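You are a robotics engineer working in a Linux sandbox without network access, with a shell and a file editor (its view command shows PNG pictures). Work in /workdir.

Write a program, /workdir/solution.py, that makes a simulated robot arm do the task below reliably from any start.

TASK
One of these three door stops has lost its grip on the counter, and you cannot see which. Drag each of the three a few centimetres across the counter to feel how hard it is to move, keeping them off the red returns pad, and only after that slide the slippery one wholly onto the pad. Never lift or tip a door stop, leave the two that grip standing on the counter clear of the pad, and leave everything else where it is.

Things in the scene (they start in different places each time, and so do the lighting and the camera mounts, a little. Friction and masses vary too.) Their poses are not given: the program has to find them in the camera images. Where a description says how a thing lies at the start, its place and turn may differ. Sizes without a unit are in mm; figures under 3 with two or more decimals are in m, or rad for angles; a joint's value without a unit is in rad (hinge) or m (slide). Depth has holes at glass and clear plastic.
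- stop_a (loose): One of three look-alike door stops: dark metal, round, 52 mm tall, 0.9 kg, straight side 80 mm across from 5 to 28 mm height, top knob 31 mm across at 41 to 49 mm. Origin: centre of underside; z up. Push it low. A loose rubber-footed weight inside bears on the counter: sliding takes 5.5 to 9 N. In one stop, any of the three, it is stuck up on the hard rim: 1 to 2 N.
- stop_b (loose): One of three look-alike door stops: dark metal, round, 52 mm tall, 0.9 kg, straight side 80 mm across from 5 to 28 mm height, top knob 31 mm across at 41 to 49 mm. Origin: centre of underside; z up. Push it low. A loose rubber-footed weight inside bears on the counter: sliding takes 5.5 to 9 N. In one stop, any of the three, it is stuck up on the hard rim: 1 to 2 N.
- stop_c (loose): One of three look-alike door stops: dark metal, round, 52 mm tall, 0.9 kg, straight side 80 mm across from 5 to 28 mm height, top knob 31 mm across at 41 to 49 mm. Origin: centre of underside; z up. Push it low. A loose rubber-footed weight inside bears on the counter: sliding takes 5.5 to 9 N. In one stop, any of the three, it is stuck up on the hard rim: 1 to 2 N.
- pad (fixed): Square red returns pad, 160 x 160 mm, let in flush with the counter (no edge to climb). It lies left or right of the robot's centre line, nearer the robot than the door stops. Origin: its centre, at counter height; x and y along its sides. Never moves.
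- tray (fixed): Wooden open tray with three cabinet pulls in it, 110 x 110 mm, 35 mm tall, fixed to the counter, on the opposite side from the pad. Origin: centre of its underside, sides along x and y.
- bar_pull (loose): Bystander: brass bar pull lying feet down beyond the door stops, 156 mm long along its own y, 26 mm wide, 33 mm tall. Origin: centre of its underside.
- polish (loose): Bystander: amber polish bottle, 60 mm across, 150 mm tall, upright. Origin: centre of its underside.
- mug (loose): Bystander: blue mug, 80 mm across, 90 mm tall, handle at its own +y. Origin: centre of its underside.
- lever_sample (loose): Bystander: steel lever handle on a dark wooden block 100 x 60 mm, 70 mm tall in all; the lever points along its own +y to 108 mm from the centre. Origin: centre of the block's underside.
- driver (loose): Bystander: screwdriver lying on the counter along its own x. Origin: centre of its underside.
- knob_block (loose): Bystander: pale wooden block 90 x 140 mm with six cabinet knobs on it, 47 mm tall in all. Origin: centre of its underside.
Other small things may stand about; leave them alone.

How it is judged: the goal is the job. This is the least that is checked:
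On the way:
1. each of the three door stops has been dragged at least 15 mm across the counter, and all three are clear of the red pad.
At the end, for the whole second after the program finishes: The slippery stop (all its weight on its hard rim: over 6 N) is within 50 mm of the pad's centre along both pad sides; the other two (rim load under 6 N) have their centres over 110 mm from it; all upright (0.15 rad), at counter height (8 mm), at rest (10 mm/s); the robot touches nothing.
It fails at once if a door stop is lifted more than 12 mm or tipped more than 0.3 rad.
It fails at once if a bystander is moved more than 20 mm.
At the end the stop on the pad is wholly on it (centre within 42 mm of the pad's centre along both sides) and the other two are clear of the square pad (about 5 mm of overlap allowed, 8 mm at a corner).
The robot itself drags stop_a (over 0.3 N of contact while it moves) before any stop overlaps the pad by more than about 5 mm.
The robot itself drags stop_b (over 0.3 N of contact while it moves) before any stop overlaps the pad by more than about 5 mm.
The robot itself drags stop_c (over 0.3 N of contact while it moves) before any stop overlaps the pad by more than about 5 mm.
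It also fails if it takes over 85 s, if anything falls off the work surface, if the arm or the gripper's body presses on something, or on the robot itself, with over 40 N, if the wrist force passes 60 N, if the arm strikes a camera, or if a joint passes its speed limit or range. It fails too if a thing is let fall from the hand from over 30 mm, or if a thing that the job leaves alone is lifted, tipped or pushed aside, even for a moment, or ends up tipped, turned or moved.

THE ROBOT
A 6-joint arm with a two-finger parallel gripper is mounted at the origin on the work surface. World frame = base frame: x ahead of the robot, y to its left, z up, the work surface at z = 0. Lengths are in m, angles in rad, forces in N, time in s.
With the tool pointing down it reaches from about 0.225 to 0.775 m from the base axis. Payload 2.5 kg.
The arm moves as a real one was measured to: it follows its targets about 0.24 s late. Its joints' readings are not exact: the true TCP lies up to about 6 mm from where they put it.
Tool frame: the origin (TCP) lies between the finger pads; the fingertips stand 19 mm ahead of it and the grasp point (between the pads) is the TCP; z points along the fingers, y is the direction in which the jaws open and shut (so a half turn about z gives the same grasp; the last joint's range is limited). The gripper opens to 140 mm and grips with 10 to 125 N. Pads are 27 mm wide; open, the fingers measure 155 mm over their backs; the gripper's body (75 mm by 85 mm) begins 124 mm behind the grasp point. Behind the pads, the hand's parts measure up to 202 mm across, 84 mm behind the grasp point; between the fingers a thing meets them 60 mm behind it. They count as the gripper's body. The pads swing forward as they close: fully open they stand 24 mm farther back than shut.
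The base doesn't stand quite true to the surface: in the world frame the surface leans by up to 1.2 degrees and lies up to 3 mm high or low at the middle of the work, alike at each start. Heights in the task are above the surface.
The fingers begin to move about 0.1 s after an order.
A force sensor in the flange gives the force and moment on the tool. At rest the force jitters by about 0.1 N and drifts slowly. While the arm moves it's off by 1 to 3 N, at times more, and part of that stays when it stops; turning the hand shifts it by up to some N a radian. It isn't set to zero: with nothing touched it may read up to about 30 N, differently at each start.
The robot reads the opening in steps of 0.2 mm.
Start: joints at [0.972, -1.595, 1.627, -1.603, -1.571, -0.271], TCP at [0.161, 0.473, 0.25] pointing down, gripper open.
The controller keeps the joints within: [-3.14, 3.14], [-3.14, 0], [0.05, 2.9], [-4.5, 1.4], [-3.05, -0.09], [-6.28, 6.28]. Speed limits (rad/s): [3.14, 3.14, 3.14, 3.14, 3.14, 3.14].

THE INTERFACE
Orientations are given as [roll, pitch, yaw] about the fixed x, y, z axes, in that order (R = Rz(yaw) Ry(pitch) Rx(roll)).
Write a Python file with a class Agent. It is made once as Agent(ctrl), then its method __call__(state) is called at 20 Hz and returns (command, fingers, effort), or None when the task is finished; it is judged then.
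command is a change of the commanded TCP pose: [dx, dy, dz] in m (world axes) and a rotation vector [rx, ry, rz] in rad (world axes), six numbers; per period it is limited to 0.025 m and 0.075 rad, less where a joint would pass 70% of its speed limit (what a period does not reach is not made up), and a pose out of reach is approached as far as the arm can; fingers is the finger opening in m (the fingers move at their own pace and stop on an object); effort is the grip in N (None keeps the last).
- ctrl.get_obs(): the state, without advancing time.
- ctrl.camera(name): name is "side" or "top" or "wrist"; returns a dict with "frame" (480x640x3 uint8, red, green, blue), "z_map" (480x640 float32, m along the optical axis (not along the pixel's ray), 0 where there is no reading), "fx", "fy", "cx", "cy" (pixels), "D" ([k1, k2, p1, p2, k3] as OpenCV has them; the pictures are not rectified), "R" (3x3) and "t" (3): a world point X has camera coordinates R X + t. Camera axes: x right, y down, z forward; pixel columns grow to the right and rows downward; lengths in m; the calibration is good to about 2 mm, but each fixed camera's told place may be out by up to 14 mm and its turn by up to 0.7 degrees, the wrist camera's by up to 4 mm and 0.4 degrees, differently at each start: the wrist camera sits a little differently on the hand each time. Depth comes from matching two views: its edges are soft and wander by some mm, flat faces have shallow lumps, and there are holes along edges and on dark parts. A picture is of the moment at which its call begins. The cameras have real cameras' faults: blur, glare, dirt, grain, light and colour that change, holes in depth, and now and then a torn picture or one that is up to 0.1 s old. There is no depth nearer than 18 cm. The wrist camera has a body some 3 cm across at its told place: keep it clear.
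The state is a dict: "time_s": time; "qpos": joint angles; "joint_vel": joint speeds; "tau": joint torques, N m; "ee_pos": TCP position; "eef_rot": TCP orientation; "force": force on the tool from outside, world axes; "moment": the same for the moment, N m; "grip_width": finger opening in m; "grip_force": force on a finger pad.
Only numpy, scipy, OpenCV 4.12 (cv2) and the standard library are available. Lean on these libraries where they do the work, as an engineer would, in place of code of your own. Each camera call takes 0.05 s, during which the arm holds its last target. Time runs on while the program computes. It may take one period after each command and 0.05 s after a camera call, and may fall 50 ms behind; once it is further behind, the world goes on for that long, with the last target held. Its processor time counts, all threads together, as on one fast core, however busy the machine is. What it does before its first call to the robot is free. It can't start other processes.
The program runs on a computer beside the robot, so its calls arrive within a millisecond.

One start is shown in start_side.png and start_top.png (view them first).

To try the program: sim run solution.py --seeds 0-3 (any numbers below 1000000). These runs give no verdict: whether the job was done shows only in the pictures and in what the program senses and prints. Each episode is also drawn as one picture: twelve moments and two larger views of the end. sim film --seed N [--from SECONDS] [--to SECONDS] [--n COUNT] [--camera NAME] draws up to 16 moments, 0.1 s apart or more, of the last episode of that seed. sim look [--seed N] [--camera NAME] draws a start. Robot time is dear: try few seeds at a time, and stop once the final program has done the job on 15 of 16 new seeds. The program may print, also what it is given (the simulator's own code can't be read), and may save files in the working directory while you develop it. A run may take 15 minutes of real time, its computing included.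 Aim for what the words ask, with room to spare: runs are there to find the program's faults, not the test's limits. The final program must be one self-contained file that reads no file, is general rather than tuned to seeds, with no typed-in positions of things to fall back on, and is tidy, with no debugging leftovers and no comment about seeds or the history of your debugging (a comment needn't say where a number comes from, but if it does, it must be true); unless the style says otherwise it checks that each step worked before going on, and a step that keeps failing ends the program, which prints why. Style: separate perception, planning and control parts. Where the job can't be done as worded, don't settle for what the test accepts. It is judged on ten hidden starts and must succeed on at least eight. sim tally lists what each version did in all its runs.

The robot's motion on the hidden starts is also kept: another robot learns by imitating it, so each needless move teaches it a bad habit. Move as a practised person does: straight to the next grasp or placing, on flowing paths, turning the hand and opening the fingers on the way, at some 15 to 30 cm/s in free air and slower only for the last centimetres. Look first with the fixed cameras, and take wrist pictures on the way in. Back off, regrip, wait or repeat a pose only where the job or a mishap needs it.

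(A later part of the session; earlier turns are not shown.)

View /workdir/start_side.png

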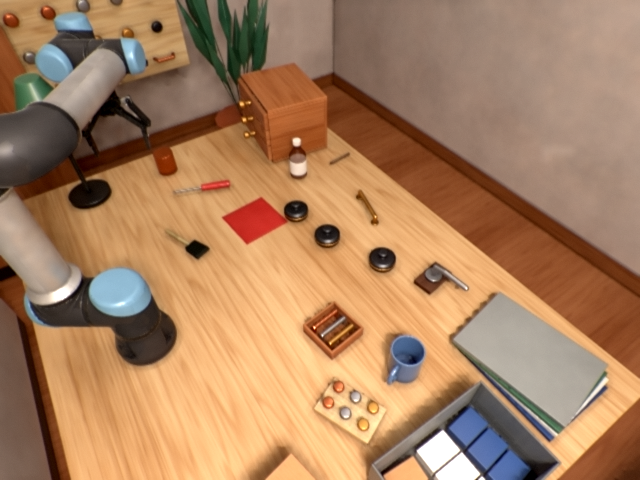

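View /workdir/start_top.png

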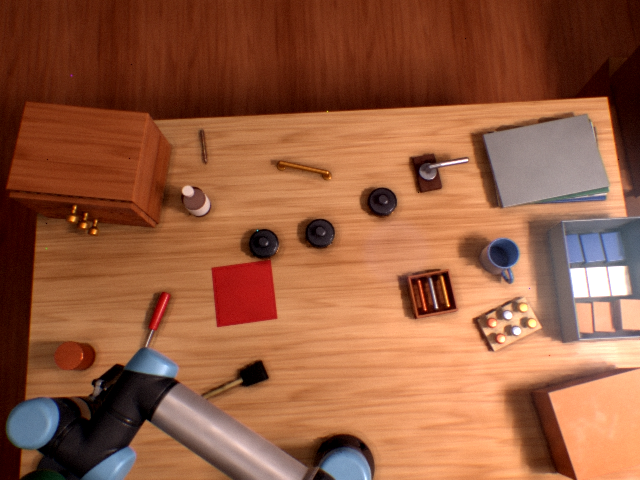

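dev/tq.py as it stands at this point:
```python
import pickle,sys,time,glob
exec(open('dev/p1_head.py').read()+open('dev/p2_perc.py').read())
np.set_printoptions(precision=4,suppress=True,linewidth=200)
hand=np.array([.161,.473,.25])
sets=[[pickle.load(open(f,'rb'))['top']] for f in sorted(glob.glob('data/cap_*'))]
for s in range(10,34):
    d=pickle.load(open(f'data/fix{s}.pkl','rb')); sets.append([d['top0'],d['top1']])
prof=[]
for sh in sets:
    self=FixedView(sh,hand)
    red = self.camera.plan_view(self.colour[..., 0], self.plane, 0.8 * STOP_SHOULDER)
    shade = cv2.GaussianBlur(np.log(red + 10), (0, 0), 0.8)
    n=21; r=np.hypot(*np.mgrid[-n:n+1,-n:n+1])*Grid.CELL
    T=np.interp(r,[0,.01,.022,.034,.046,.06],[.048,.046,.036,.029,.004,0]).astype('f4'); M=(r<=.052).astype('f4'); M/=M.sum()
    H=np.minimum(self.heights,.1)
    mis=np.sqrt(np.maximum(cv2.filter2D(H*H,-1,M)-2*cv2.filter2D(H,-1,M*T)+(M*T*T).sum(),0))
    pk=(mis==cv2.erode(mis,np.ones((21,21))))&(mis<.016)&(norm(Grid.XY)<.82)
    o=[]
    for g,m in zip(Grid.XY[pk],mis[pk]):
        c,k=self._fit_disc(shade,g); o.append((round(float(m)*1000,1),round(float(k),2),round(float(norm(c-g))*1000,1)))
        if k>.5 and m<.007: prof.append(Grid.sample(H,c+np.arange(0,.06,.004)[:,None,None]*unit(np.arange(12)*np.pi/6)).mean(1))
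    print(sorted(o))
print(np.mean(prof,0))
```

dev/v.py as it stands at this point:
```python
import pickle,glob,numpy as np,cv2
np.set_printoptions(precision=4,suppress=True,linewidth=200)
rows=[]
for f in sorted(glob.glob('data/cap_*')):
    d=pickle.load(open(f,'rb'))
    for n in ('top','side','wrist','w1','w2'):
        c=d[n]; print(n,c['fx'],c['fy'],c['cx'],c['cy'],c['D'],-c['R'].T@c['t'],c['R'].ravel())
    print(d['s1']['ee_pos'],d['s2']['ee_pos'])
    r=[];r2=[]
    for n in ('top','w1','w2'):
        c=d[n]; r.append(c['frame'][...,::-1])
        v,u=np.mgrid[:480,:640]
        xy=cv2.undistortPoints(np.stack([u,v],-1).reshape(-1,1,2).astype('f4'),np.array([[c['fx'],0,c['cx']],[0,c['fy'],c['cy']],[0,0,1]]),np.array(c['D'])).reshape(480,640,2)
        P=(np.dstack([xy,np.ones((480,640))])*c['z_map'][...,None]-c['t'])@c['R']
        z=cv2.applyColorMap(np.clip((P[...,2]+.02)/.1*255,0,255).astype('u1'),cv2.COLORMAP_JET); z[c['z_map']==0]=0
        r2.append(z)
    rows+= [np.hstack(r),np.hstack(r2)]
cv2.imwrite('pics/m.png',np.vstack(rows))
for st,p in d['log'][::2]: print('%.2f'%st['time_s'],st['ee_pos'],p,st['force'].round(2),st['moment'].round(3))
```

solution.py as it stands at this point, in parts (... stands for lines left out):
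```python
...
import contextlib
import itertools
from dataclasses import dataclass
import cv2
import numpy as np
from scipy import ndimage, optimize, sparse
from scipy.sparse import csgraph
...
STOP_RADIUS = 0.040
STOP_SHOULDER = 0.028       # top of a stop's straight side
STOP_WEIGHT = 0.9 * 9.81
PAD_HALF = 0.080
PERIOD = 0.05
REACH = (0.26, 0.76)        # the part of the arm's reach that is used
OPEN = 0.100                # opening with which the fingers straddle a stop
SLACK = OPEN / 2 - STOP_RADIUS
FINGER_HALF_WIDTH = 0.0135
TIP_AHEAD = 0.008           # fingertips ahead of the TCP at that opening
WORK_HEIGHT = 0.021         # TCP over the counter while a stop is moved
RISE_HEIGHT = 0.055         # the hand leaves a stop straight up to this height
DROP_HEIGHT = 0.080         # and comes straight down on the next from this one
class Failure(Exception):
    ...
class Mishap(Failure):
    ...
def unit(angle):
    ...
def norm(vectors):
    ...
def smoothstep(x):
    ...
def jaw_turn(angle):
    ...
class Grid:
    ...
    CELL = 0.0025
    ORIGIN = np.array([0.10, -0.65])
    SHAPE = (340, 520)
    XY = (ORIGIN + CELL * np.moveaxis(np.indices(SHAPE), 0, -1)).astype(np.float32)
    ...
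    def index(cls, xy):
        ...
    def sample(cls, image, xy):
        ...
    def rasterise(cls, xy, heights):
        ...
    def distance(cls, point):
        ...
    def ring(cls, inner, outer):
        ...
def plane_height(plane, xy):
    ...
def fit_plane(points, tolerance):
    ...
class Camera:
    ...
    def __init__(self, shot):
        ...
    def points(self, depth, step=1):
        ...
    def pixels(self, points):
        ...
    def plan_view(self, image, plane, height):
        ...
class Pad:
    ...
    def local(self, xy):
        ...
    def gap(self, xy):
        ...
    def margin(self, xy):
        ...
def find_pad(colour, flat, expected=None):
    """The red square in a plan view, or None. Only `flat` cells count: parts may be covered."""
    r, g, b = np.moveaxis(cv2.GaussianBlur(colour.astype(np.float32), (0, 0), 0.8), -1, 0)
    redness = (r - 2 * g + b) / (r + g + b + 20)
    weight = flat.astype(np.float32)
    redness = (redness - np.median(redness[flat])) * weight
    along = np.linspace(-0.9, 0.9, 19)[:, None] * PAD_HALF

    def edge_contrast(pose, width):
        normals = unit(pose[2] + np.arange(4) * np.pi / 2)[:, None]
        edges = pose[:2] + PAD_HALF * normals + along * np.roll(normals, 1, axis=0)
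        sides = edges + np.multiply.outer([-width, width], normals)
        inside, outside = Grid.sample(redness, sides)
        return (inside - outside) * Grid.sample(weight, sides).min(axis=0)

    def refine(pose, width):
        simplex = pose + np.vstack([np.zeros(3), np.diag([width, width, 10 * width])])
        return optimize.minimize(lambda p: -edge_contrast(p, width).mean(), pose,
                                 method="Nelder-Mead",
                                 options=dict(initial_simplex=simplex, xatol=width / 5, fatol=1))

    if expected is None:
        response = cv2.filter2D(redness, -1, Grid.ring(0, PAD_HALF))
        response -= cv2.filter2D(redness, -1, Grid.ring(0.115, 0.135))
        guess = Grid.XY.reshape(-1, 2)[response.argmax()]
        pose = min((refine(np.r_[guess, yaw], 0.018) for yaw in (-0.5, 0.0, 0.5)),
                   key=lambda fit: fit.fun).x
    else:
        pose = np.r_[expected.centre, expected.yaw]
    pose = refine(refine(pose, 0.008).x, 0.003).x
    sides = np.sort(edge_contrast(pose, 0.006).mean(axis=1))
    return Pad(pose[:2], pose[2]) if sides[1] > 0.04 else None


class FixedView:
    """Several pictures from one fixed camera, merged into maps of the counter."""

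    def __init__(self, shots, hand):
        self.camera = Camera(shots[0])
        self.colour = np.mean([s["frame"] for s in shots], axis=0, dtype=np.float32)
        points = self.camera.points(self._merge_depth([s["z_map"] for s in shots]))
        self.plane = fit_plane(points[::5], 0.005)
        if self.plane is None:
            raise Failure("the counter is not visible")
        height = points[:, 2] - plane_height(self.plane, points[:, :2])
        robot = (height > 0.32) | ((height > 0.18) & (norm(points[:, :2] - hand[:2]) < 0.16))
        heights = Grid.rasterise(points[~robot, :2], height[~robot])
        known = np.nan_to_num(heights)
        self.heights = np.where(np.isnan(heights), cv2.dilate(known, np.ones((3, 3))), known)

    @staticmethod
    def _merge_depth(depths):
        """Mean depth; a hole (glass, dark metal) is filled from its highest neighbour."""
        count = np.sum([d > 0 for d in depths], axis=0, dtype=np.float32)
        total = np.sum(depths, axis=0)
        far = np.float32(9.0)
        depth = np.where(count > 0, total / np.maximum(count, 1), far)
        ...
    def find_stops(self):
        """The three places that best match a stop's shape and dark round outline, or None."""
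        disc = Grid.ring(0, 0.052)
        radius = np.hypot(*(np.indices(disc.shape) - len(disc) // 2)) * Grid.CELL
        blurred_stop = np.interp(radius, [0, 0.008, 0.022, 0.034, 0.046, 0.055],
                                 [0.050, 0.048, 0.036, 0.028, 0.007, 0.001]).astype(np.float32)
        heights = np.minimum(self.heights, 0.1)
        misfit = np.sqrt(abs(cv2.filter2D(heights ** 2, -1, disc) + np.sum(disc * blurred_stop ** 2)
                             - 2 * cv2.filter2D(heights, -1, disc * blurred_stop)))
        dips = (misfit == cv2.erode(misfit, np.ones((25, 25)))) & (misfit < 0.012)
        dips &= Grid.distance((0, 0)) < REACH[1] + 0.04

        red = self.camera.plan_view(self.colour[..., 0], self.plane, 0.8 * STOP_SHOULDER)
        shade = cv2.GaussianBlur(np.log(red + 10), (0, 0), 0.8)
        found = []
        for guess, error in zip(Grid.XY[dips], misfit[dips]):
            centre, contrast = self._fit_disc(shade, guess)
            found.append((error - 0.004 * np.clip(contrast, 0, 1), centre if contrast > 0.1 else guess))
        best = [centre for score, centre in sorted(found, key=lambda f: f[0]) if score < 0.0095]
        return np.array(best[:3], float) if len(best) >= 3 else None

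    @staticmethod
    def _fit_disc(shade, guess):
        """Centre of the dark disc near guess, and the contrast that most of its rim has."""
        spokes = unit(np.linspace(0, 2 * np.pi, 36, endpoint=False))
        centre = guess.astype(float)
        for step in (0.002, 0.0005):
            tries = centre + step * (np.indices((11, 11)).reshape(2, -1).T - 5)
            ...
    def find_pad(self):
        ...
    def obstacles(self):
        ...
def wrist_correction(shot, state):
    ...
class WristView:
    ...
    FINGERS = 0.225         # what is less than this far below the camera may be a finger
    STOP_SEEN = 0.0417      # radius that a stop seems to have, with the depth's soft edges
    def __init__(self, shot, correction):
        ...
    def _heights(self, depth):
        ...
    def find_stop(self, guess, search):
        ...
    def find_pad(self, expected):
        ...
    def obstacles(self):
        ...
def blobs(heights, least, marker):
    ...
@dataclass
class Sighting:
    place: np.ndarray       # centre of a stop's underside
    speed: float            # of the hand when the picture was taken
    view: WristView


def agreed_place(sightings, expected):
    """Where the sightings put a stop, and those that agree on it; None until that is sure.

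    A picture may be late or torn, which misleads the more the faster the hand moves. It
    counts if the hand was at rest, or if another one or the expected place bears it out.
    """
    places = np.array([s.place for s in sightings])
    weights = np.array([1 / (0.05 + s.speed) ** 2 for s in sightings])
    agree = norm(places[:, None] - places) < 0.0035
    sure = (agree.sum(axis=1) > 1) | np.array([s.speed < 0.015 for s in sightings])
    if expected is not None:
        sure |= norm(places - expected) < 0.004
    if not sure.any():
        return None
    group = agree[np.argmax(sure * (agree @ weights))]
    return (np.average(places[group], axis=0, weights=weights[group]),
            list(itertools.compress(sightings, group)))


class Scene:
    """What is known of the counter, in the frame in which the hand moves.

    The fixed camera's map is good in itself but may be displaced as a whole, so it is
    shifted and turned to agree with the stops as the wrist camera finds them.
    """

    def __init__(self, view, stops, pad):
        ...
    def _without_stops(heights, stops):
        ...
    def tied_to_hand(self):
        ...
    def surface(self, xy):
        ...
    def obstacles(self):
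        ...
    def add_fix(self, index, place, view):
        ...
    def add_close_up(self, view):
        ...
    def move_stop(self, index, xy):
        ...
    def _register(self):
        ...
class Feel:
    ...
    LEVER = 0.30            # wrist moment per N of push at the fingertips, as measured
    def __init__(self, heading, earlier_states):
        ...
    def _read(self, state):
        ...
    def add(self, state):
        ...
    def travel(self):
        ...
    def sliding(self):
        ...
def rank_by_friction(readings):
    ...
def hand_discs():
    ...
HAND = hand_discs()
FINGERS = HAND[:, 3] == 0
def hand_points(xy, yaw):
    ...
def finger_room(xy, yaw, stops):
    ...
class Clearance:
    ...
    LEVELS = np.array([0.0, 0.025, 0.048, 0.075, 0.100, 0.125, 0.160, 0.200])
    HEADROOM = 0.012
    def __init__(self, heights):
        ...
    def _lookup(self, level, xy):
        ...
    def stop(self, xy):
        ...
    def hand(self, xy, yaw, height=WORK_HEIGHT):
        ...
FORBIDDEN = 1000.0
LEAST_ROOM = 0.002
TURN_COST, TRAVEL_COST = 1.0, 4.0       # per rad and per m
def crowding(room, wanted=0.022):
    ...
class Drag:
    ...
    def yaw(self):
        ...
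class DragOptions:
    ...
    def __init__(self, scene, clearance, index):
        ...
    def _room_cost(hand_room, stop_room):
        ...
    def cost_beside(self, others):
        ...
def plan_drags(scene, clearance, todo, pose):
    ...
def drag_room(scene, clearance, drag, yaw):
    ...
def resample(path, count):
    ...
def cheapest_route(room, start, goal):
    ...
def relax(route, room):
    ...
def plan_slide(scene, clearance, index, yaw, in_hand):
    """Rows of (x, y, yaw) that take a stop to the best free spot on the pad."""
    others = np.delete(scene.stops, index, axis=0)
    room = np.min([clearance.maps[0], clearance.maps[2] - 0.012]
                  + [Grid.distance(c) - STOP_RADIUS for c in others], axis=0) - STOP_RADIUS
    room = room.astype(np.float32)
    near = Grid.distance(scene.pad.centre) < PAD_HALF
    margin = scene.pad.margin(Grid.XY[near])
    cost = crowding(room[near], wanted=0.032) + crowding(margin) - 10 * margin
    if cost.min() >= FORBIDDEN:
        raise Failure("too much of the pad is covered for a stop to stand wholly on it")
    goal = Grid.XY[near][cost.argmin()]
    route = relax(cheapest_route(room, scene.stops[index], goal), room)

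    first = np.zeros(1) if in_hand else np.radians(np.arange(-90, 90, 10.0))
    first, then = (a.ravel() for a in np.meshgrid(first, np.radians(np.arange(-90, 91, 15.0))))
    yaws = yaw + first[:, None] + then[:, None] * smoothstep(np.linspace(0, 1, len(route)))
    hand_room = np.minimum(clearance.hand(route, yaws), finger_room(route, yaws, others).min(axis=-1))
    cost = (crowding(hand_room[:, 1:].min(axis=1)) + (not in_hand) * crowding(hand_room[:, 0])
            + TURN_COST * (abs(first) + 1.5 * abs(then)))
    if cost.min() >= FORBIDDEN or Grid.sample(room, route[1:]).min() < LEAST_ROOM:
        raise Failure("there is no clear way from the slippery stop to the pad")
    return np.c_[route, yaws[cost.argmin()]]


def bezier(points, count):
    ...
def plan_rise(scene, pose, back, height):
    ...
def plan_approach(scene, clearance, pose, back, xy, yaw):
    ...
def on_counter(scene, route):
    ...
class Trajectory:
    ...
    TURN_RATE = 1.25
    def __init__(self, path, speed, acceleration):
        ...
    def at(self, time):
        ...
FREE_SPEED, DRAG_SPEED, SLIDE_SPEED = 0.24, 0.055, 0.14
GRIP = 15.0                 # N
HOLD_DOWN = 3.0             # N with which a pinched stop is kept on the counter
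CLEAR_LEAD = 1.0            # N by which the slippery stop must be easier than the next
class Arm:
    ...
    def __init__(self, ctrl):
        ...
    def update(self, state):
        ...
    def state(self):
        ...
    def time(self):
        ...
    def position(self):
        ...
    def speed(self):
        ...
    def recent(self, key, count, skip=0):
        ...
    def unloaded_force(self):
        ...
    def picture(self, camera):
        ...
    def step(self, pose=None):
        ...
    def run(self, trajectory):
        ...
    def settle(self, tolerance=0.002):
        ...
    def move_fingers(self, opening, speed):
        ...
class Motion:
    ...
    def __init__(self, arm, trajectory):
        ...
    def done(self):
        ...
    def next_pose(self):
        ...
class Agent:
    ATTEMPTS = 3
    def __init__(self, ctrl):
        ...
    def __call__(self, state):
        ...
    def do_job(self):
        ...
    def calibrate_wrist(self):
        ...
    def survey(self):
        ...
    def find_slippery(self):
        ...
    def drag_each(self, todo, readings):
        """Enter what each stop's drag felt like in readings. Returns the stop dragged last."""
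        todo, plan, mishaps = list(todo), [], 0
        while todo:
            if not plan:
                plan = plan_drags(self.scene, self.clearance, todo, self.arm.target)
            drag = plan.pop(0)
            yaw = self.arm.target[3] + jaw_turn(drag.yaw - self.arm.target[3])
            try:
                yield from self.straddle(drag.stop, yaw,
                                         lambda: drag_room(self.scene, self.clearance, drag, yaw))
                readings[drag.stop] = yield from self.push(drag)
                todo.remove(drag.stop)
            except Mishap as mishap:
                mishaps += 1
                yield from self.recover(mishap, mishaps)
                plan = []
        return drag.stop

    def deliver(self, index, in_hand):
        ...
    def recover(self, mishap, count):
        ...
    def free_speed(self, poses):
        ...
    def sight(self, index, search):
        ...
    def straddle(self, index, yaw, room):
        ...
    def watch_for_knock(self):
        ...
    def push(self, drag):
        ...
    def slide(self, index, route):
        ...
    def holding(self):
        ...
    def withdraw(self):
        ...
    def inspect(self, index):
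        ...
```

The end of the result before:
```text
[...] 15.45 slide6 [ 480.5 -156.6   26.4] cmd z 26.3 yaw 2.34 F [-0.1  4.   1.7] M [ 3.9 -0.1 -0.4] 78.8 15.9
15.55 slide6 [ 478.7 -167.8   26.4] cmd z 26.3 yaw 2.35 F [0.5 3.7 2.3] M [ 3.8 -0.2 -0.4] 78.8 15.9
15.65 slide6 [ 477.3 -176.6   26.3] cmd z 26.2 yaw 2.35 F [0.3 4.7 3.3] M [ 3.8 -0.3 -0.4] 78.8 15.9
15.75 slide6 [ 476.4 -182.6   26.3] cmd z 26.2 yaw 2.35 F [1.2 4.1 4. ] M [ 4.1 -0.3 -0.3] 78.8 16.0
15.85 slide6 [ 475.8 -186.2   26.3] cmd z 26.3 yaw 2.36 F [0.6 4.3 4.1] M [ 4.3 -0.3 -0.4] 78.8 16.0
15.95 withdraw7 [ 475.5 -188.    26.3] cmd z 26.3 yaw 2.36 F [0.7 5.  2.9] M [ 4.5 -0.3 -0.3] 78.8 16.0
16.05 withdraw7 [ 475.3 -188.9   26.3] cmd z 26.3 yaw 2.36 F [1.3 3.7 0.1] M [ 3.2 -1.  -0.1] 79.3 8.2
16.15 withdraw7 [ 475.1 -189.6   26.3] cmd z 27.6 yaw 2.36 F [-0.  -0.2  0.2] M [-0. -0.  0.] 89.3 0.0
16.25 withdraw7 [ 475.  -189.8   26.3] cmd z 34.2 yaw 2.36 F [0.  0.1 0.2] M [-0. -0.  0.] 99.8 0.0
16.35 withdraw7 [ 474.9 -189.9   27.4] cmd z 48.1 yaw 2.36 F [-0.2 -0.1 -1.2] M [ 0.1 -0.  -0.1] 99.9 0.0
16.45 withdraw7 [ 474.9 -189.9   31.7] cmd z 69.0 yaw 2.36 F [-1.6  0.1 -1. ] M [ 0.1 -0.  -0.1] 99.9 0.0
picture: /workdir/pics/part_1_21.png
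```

```bash
cd /workdir; python3 - <<'E'
def edit(p,*pairs):
    s=open(p).read()
    for a,b in pairs:
        assert s.count(a)==1,(a,s.count(a)); s=s.replace(a,b)
    open(p,'w').write(s)
edit('dev/p2_perc.py',('''        return np.array(best[:3], float) if len(best) >= 3 else None''','''        return np.array(sorted(best[:3], key=lambda c: -c[1]), float) if len(best) >= 3 else None'''),
('''"""The three places that best match a stop's shape and dark round outline, or None."""''','''"""The three places, left to right, that best match a stop's shape and outline, or None."""'''))
edit('dev/p3_plan.py',('''    if cost.min() >= FORBIDDEN or Grid.sample(room, route[1:]).min() < LEAST_ROOM:''','''    stop_room = Grid.sample(room, route)
    if cost.min() >= FORBIDDEN or stop_room[1:].min() < min(LEAST_ROOM, stop_room[0]):'''))
edit('dev/p4_ctrl.py',('''        todo, plan, mishaps = list(todo), [], 0
        while todo:
            if not plan:
                plan = plan_drags(self.scene, self.clearance, todo, self.arm.target)
            drag = plan.pop(0)
''','''        todo, mishaps = list(todo), 0
        while todo:
            drag = plan_drags(self.scene, self.clearance, todo, self.arm.target)[0]
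'''),('''                yield from self.recover(mishap, mishaps)
                plan = []
''','''                yield from self.recover(mishap, mishaps)
'''))
E
cat dev/p1_head.py dev/p2_perc.py dev/p3_plan.py dev/p4_ctrl.py > solution.py
cat solution.py - > dev/fault.py <<'E'


_A=Agent
class Agent(_A):
    n=0; k=0; blind=True; off=True
    def sight(s,i,search):
        r=super().sight(i,search)
        return None if s.blind else r
    def recover(s,m,c):
        s.blind=False
        yield from super().recover(m,c)
    def watch_for_knock(s):
        super().watch_for_knock(); s.k+=1
        if s.k==20: raise Mishap('injected knock')
    def slide(s,i,route):
        if s.off: route=route[:-5]; s.off=False
        yield from super().slide(i,route)
E
sim run dev/fault.py --seeds 14; sed -n '/^# -* control/,$p' solution.py
```

```text
seed 14: ran (26.98 s, 0.28 s of it while the program computed)
  peaks (forces smoothed over 0.04 s; joint_speed as a share of its limit): {'wrist_N': 13.45, 'joint_speed': 0.16}
  printed:
    Trying again: the wrist camera does not find the stop.
    Stop 1 slid 29 mm with a push of 7.6 N under a load of 13.6 N.
    Trying again: injected knock.
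    Stop 2 slid 32 mm with a push of 5.6 N under a load of 8.1 N.
    Stop 3 slid 32 mm with a push of 3.0 N under a load of 7.8 N.
    Stop 3 is the slippery one, by 2.3 N.
    Trying again: the stop is not wholly on the pad.
    Done: the slippery stop stands 37 mm inside the pad's edge.
seed 14 drawn, picture: /workdir/pics/film_42_14.png
1 run
# --------------------------------------------------------------------- control

FREE_SPEED, DRAG_SPEED, SLIDE_SPEED = 0.24, 0.055, 0.14
GRIP = 15.0                 # N
HOLD_DOWN = 3.0             # N with which a pinched stop is kept on the counter
CLEAR_LEAD = 1.0            # N by which the slippery stop must be easier than the next


class Arm:
    """Turns poses into commands and keeps the recent states. Its moves are generators."""

    def __init__(self, ctrl):
        self.ctrl = ctrl
        self.states = []
        self.target = None
        self.opening = OPEN

    def update(self, state):
        self.states.append(state)
        if self.target is None:
            self.target = np.r_[state["ee_pos"], state["eef_rot"][2]]

    @property
    def state(self):
        return self.states[-1]

    @property
    def time(self):
        return self.state["time_s"]

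    @property
    def position(self):
        return np.asarray(self.state["ee_pos"])

    @property
    def speed(self):
        earlier = self.states[-2]
        return norm(self.position - earlier["ee_pos"]) / max(self.time - earlier["time_s"], PERIOD)

    def recent(self, key, count, skip=0):
        """Median of the last readings, leaving out the `skip` newest."""
        return np.median([s[key] for s in self.states[-count - skip:][:count]], axis=0)

    def unloaded_force(self):
        """What the wrist sensor read when the fingers last touched nothing."""
        return np.median([s["force"] for s in self.states if s["grip_force"] < 0.1][-6:], axis=0)

    def picture(self, camera):
        shot = self.ctrl.camera(camera)
        self.update(self.ctrl.get_obs())
        return shot

    def step(self, pose=None):
        """One period toward a pose."""
        change = np.zeros(4) if pose is None else pose - self.target
        change /= max(1, norm(change[:3]) / 0.0245, abs(change[3]) / 0.074)
        self.target = self.target + change
        yield np.r_[change[:3], 0, 0, change[3]], self.opening, GRIP

    def run(self, trajectory):
        motion = Motion(self, trajectory)
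        while not motion.done:
            yield from self.step(motion.next_pose())

    def settle(self, tolerance=0.002):
        """Let the arm catch up with its target."""
        for _ in range(30):
            if norm(self.position - self.target[:3]) < tolerance:
                return
            yield from self.step()
        raise Failure("the arm does not reach its target")

    def move_fingers(self, opening, speed):
        for self.opening in np.linspace(self.opening, opening,
                                        2 + int(abs(opening - self.opening) / (speed * PERIOD)))[1:]:
            yield from self.step()


class Motion:
    """Plays a trajectory by the clock, so that taking a picture does not slow the arm."""

    def __init__(self, arm, trajectory):
        self.arm, self.trajectory = arm, trajectory
        self.clock, self.last = 0.0, arm.time - PERIOD

    @property
    def done(self):
        return self.clock >= self.trajectory.duration

    def next_pose(self):
        self.clock += np.clip(self.arm.time - self.last, PERIOD, 2 * PERIOD)
        self.last = self.arm.time
        return self.trajectory.at(self.clock)


class Agent:
    ATTEMPTS = 3

    def __init__(self, ctrl):
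        self.arm = Arm(ctrl)
        self.scene = self.clearance = None
        self.correction = np.zeros(3)       # of the wrist camera's told place
        self.ease_back = np.zeros(2)        # how to get the finger off the stop it last pushed
        self.job = self.do_job()

    def __call__(self, state):
        self.arm.update(state)
        try:
            return next(self.job)
        except StopIteration:
            return None

    # ---- the job

    def do_job(self):
        try:
            self.calibrate_wrist()
            self.survey()
            slippery, in_hand = yield from self.find_slippery()
            yield from self.deliver(slippery, in_hand)
        except Failure as failure:
            print(f"Stopped: {failure}.")
            if self.scene is not None:
                with contextlib.suppress(Failure):
                    yield from self.withdraw()

    def calibrate_wrist(self):
        for _ in range(3):
            correction = wrist_correction(self.arm.picture("wrist"), self.arm.state)
            if correction is not None:
                self.correction = correction
                return
        print("The wrist camera does not see the fingers well; its told place is used.")

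    def survey(self):
        """Map the counter with the top camera; the side camera stands in if that fails."""
        for camera in ("top", "top", "side"):
            view = FixedView([self.arm.picture(camera) for _ in range(4)], self.arm.position)
            stops, pad = view.find_stops(), view.find_pad()
            if stops is not None and pad is not None:
                self.scene = Scene(view, stops, pad)
                self.clearance = Clearance(self.scene.obstacles())
                return
        raise Failure("cannot find " + ("the three door stops" if stops is None else "the pad"))

    def find_slippery(self):
        """Drag every stop. Returns the easiest one and whether the hand is still around it."""
        readings, todo = {}, range(len(self.scene.stops))
        for _ in range(2):
            last = yield from self.drag_each(todo, readings)
            order, lead = rank_by_friction(readings)
            if lead > CLEAR_LEAD:
                print(f"Stop {order[0] + 1} is the slippery one, by {lead:.1f} N.")
                return order[0], order[0] == last
            todo = order[:2]
        raise Failure("no stop slides clearly more easily than the others")

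    def drag_each(self, todo, readings):
        """Enter what each stop's drag felt like in readings. Returns the stop dragged last."""
        todo, mishaps = list(todo), 0
        while todo:
            drag = plan_drags(self.scene, self.clearance, todo, self.arm.target)[0]
            yaw = self.arm.target[3] + jaw_turn(drag.yaw - self.arm.target[3])
            try:
                yield from self.straddle(drag.stop, yaw,
                                         lambda: drag_room(self.scene, self.clearance, drag, yaw))
                readings[drag.stop] = yield from self.push(drag)
                todo.remove(drag.stop)
            except Mishap as mishap:
                mishaps += 1
                yield from self.recover(mishap, mishaps)
        return drag.stop

    def deliver(self, index, in_hand):
        """Slide a stop onto the pad and see that it stands wholly on it."""
        if in_hand:         # closing the fingers will centre it
            self.scene.move_stop(index, self.arm.target[:2])
        for attempt in itertools.count(1):
            try:
                route = plan_slide(self.scene, self.clearance, index, self.arm.target[3], in_hand)
                if not in_hand:
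                    yaw = route[0, 2]
                    yield from self.straddle(index, yaw,
                                             lambda: self.clearance.hand(self.scene.stops[index], yaw))
                    route = plan_slide(self.scene, self.clearance, index, yaw, True)
                yield from self.slide(index, route)
                yield from self.withdraw()
                margin = yield from self.inspect(index)
                print(f"Done: the slippery stop stands {1000 * margin:.0f} mm inside the pad's edge.")
                return
            except Mishap as mishap:
                in_hand = False
                yield from self.recover(mishap, attempt)

    def recover(self, mishap, count):
        if count >= self.ATTEMPTS:
            raise mishap
        print(f"Trying again: {mishap}.")
        yield from self.withdraw()

    # ---- its steps

    def free_speed(self, poses):
        """Full speed in the air, slower for the last centimetres down."""
        to_go = norm(poses[:, :3] - poses[-1, :3])
        return np.minimum(FREE_SPEED, 0.06 + 1.5 * to_go)

    def sight(self, index, search):
        """Take a wrist picture and find a stop in it."""
        speed = self.arm.speed
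        view = WristView(self.arm.picture("wrist"), self.correction)
        place = view.find_stop(self.scene.stops[index], search)
        return None if place is None else Sighting(place, speed, view)

    def straddle(self, index, yaw, room):
        """Bring the open fingers down around a stop, steering by wrist pictures on the way.

        room() gives the clearance of what is to follow; it is checked on the way down.
        """
        arm, scene = self.arm, self.scene
        aim = np.r_[scene.stops[index], scene.surface(scene.stops[index])]
        path = plan_approach(scene, self.clearance, arm.target, self.ease_back, aim[:2], yaw)
        self.ease_back = np.zeros(2)
        motion = Motion(arm, Trajectory(path, self.free_speed, 0.7))
        expected, search, sight_range = (aim, 0.02, 0.07) if scene.tied_to_hand else (None, 0.048, 0.13)
        sightings, agreed, place, shift = [], None, aim, np.zeros(3)
        last_picture, waiting, committed = -np.inf, 0, False

        while not motion.done:
            ahead = motion.trajectory.at(motion.clock + 2 * PERIOD)
            at_gate = norm(ahead[:2] - aim[:2]) < 0.001 and ahead[2] - aim[2] < 0.055
            if committed:
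                self.watch_for_knock()
            elif at_gate and agreed and norm((place - aim - shift)[:2]) < 0.004:
                committed = True
                closest = agreed[1][-1].view
                scene.add_fix(index, place, closest)
                scene.add_close_up(closest)
                self.clearance = Clearance(scene.obstacles())
                if room() < LEAST_ROOM:
                    raise Mishap("something stands too close to the stop")
            elif (norm(arm.position[:2] - place[:2]) < sight_range and arm.time - last_picture > 0.19
                  and arm.position[2] - place[2] > 0.055):
                last_picture = arm.time
                sighting = self.sight(index, 0.048 if waiting else search)
                if sighting:
                    sightings.append(sighting)
                    agreed = agreed_place(sightings, expected)
                    place = agreed[0] if agreed else sighting.place if expected is None else aim

            shift += 0.4 * (place - aim - shift)
            if at_gate and not committed:
                waiting += 1
                if waiting > 20:
                    raise Mishap("the wrist camera does not find the stop")
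                pose = motion.trajectory.at(motion.clock)
            else:
                pose = motion.next_pose()
            yield from arm.step(pose + np.r_[shift, 0])

    def watch_for_knock(self):
        arm = self.arm
        if (arm.state["force"][2] - arm.recent("force", 5, skip=3)[2] > 8
                or arm.state["grip_force"] > 2):
            raise Mishap("a finger touched something on the way down")

    def push(self, drag):
        """Push the straddled stop with one finger. Returns the push and the load, in N."""
        arm, scene = self.arm, self.scene
        way = unit(drag.heading)
        path = np.array([arm.target, arm.target])
        path[1, :2] += (drag.length + SLACK) * way
        path[1, 2] += scene.surface(path[1, :2]) - scene.surface(path[0, :2])
        motion = Motion(arm, Trajectory(path, lambda poses: DRAG_SPEED, 0.3))
        feel = Feel(drag.heading, arm.states[-3:])
        self.ease_back = -0.005 * way

        end = arm.time + motion.trajectory.duration + 0.6
        while arm.time < end and (path[1, :2] - arm.position[:2]) @ way > 0.003:
            yield from arm.step(motion.next_pose())
            force = feel.add(arm.state)
            if feel.touching:
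                scene.move_stop(drag.stop, arm.position[:2] - SLACK * way)
            if force > 22:
                raise Mishap("the stop is blocked")
        if feel.travel < 0.018:
            raise Mishap("the finger did not move the stop far enough")
        force, load = feel.sliding()
        print(f"Stop {drag.stop + 1} slid {1000 * feel.travel:.0f} mm"
              f" with a push of {force:.1f} N under a load of {load:.1f} N.")
        return force, load

    def slide(self, index, route):
        """Pinch the straddled stop and slide it along the route, never off the counter."""
        arm, scene = self.arm, self.scene
        yield from arm.move_fingers(2 * STOP_RADIUS - 0.006, 0.06)
        for _ in range(8):
            if self.holding():
                break
            yield from arm.step()
        else:
            raise Mishap("the fingers did not close on the stop")
        self.ease_back = np.zeros(2)

        path = on_counter(scene, route)
        path[:, :2] += np.outer(np.linspace(1, 0, len(path)) ** 3, arm.target[:2] - path[0, :2])
        path[:, 2] += arm.target[2] - path[0, 2]
        motion = Motion(arm, Trajectory(path, lambda poses: SLIDE_SPEED, 0.3))
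        zero, lift = arm.unloaded_force(), 0.0
        end = arm.time + motion.trajectory.duration + 0.6
        while arm.time < end and norm(arm.position[:2] - path[-1, :2]) > 0.003:
            force = arm.recent("force", 2) - zero
            lift += 0.0002 * PERIOD * (force[2] - HOLD_DOWN)
            yield from arm.step(motion.next_pose() + [0, 0, lift, 0])
            scene.move_stop(index, arm.position[:2])
            if not self.holding():
                raise Mishap("the stop slipped from the fingers")
            if norm(force[:2]) > 12 + 0.5 * max(force[2], 0):
                raise Mishap("the stop met something on its way")

    def holding(self):
        state = self.arm.state
        return state["grip_force"] > 5 and abs(state["grip_width"] - 2 * STOP_RADIUS) < 0.005

    def withdraw(self):
        """Stop, let go and rise to where the wrist camera sees the stop."""
        arm = self.arm
        if norm(arm.position - arm.target[:3]) > 0.005:
            yield from arm.step(np.r_[arm.position, arm.target[3]])
        yield from arm.move_fingers(OPEN, 0.12)
        if arm.target[2] - self.scene.surface(arm.target[:2]) < DROP_HEIGHT:
            path = plan_rise(self.scene, arm.target, self.ease_back, DROP_HEIGHT + 0.02)
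            self.ease_back = np.zeros(2)
            yield from arm.run(Trajectory(path, lambda poses: FREE_SPEED, 0.7))
        yield from arm.settle(0.006)

    def inspect(self, index):
        """How far inside the pad's edge the stop stands, by the wrist camera."""
        for _ in range(4):
            sighting = self.sight(index, 0.03)
            if sighting:
                self.scene.move_stop(index, sighting.place[:2])
                pad = sighting.view.find_pad(self.scene.pad) or self.scene.pad
                margin = pad.margin(sighting.place[:2])
                if margin > 0:
                    return margin
            yield from self.arm.step()
        if not sighting:
            raise Failure("the stop was slid to the pad, but the wrist camera cannot confirm it")
        self.scene.pad = pad
        raise Mishap("the stop is not wholly on the pad")
```

```bash
cd /workdir; python3 - <<'E'
def edit(p,*pairs):
    s=open(p).read()
    for a,b in pairs:
        assert s.count(a)==1,(a,s.count(a)); s=s.replace(a,b)
    open(p,'w').write(s)
s=open('dev/p2_perc.py').read(); a=s.index('def agreed_place'); b=s.index('class Scene:')
s=s[:a]+'''class StopTracker:
    """Where one stop stands, from the wrist pictures of one approach.

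    A picture may be late or torn, which misleads the more the faster the hand moves. It
    counts if the hand was at rest, or if another one or a trusted guess bears it out.
    """

    def __init__(self, guess, trusted):
        self.guess, self.trusted = guess, trusted
        self.sightings = []
        self.place = guess
        self.view = None        # the last picture that bears out the place, once that is sure

    def add(self, sighting):
        self.sightings.append(sighting)
        places = np.array([s.place for s in self.sightings])
        speeds = np.array([s.speed for s in self.sightings])
        weights = 1 / (0.05 + speeds) ** 2
        agree = norm(places[:, None] - places) < 0.0035
        sure = (agree.sum(axis=1) > 1) | (speeds < 0.015)
        sure |= self.trusted & (norm(places - self.guess) < 0.004)
        if sure.any():
            group = np.flatnonzero(agree[np.argmax(sure * (agree @ weights))])
            self.place = np.average(places[group], axis=0, weights=weights[group])
            self.view = self.sightings[group[-1]].view
        elif not self.trusted:
            self.place = sighting.place


'''+s[b:]
open('dev/p2_perc.py','w').write(s)
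s=open('dev/p4_ctrl.py').read(); a=s.index('        expected, search, sight_range'); b=s.index('    def watch_for_knock')
s=s[:a]+'''        tracker = StopTracker(aim, trusted=scene.tied_to_hand)
        sight_range = 0.07 if tracker.trusted else 0.13
        shift, last_picture, waiting, committed = np.zeros(3), -np.inf, 0, False

        while not motion.done:
            # The gate is the height below which the hand goes only when sure of the stop.
            ahead = motion.trajectory.at(motion.clock + 2 * PERIOD)[:3] - aim
            at_gate = norm(ahead[:2]) < 0.001 and ahead[2] < 0.055
            offset, wanted_shift = arm.position - tracker.place, tracker.place - aim
            if committed:
                self.watch_for_knock()
            elif at_gate and tracker.view and norm((wanted_shift - shift)[:2]) < 0.004:
                committed = True
                scene.add_fix(index, tracker.place, tracker.view)
                scene.add_close_up(tracker.view)
                self.clearance = Clearance(scene.obstacles())
                if room() < LEAST_ROOM:
                    raise Mishap("something stands too close to the stop")
            elif norm(offset[:2]) < sight_range and offset[2] > 0.055 and arm.time > last_picture + 0.19:
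                last_picture = arm.time
                sighting = self.sight(index, 0.02 if tracker.trusted and not waiting else 0.048)
                if sighting:
                    tracker.add(sighting)

            shift += 0.4 * (tracker.place - aim - shift)
            if at_gate and not committed:
                waiting += 1
                if waiting > 20:
                    raise Mishap("the wrist camera does not find the stop")
                pose = motion.trajectory.at(motion.clock)
            else:
                pose = motion.next_pose()
            yield from arm.step(pose + np.r_[shift, 0])

'''+s[b:]
open('dev/p4_ctrl.py','w').write(s)
edit('dev/p4_ctrl.py',('''        for self.opening in np.linspace(self.opening, opening,
                                        2 + int(abs(opening - self.opening) / (speed * PERIOD)))[1:]:
            yield from self.step()
''','''        steps = 1 + int(abs(opening - self.opening) / (speed * PERIOD))
        for width in np.linspace(self.opening, opening, steps + 1)[1:]:
            self.opening = width
            yield from self.step()
'''),('def settle(self, tolerance=0.002)','def settle(self, tolerance)'),
('''        force, load = feel.sliding()
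''','''        if scene.pad.gap(scene.stops[drag.stop]) < 0.004:
            raise Mishap("the stop is not clear of the pad")
        force, load = feel.sliding()
'''),
('''    def free_speed(self, poses):''','''    @staticmethod
    def free_speed(poses):'''),
('''                    yield from self.straddle(index, yaw,
                                             lambda: self.clearance.hand(self.scene.stops[index], yaw))
''','''                    yield from self.straddle(
                        index, yaw, lambda: self.clearance.hand(self.scene.stops[index], yaw))
'''),
('''        path = on_counter(scene, route)
''','''        path = on_counter(scene, route)     # then made to start exactly where the hand is
'''),('0.24, 0.055, 0.14','0.24, 0.055, 0.15'))
E
cat dev/p1_head.py dev/p2_perc.py dev/p3_plan.py dev/p4_ctrl.py > solution.py; grep -n "debug\|seed" solution.py; awk 'length>105' solution.py; md5sum solution.py
sim run solution.py --seeds 1000-1003
cat > dev/ends.py <<'E'
import sys,glob,os,cv2,numpy as np
r=[]
for s in sys.argv[1:]:
    im=cv2.imread(max(glob.glob(f'pics/film_*_{s}.png'),key=os.path.getmtime))
    r.append(np.hstack([cv2.resize(im[35:185,70:270],(500,375),interpolation=cv2.INTER_CUBIC),cv2.resize(im[485:635,970:1170],(500,375),interpolation=cv2.INTER_CUBIC),cv2.resize(im[675:],(1000,375),interpolation=cv2.INTER_AREA)]))
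cv2.imwrite('pics/m.png',np.vstack(r))
E
python3 dev/ends.py 1000 1001 1002 1003
```

View /workdir/pics/m.png

```text
7e65657a136ab8dabf58325240e19350  solution.py
seed 1000: ran (19.29 s, 0.24 s of it while the program computed)
  peaks (forces smoothed over 0.04 s; joint_speed as a share of its limit): {'wrist_N': 11.14, 'joint_speed': 0.16}
  printed:
    Stop 1 slid 30 mm with a push of 3.1 N under a load of 8.1 N.
    Stop 2 slid 32 mm with a push of 5.4 N under a load of 7.9 N.
    Stop 3 slid 32 mm with a push of 7.9 N under a load of 14.4 N.
    Stop 1 is the slippery one, by 2.4 N.
    Done: the slippery stop stands 38 mm inside the pad's edge.
seed 1001: ran (16.75 s, 0.4 s of it while the program computed)
  peaks (forces smoothed over 0.04 s; joint_speed as a share of its limit): {'wrist_N': 9.71, 'joint_speed': 0.16}
  printed:
    Stop 1 slid 33 mm with a push of 7.2 N under a load of 13.0 N.
    Stop 2 slid 30 mm with a push of 5.7 N under a load of 8.4 N.
    Stop 3 slid 32 mm with a push of 4.5 N under a load of 12.5 N.
    Stop 3 is the slippery one, by 2.5 N.
    Done: the slippery stop stands 38 mm inside the pad's edge.
seed 1002: ran (19.66 s, 0.36 s of it while the program computed)
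  peaks (forces smoothed over 0.04 s; joint_speed as a share of its limit): {'wrist_N': 12.49, 'joint_speed': 0.16}
  printed:
    Stop 1 slid 32 mm with a push of 6.5 N under a load of 8.7 N.
    Stop 2 slid 32 mm with a push of 5.1 N under a load of 12.3 N.
    Stop 3 slid 32 mm with a push of 9.6 N under a load of 15.5 N.
    Stop 2 is the slippery one, by 3.2 N.
    Done: the slippery stop stands 37 mm inside the pad's edge.
seed 1003: ran (18.1 s, 0.25 s of it while the program computed)
  peaks (forces smoothed over 0.04 s; joint_speed as a share of its limit): {'wrist_N': 9.87, 'joint_speed': 0.17}
  printed:
    Stop 1 slid 30 mm with a push of 5.6 N under a load of 8.3 N.
    Stop 2 slid 32 mm with a push of 7.8 N under a load of 14.5 N.
    Stop 3 slid 32 mm with a push of 2.9 N under a load of 8.0 N.
    Stop 3 is the slippery one, by 2.5 N.
    Done: the slippery stop stands 36 mm inside the pad's edge.
seed 1000 drawn, picture: /workdir/pics/film_46_1000.png
seed 1001 drawn, picture: /workdir/pics/film_46_1001.png
seed 1002 drawn, picture: /workdir/pics/film_46_1002.png
seed 1003 drawn, picture: /workdir/pics/film_46_1003.png
4 run
```

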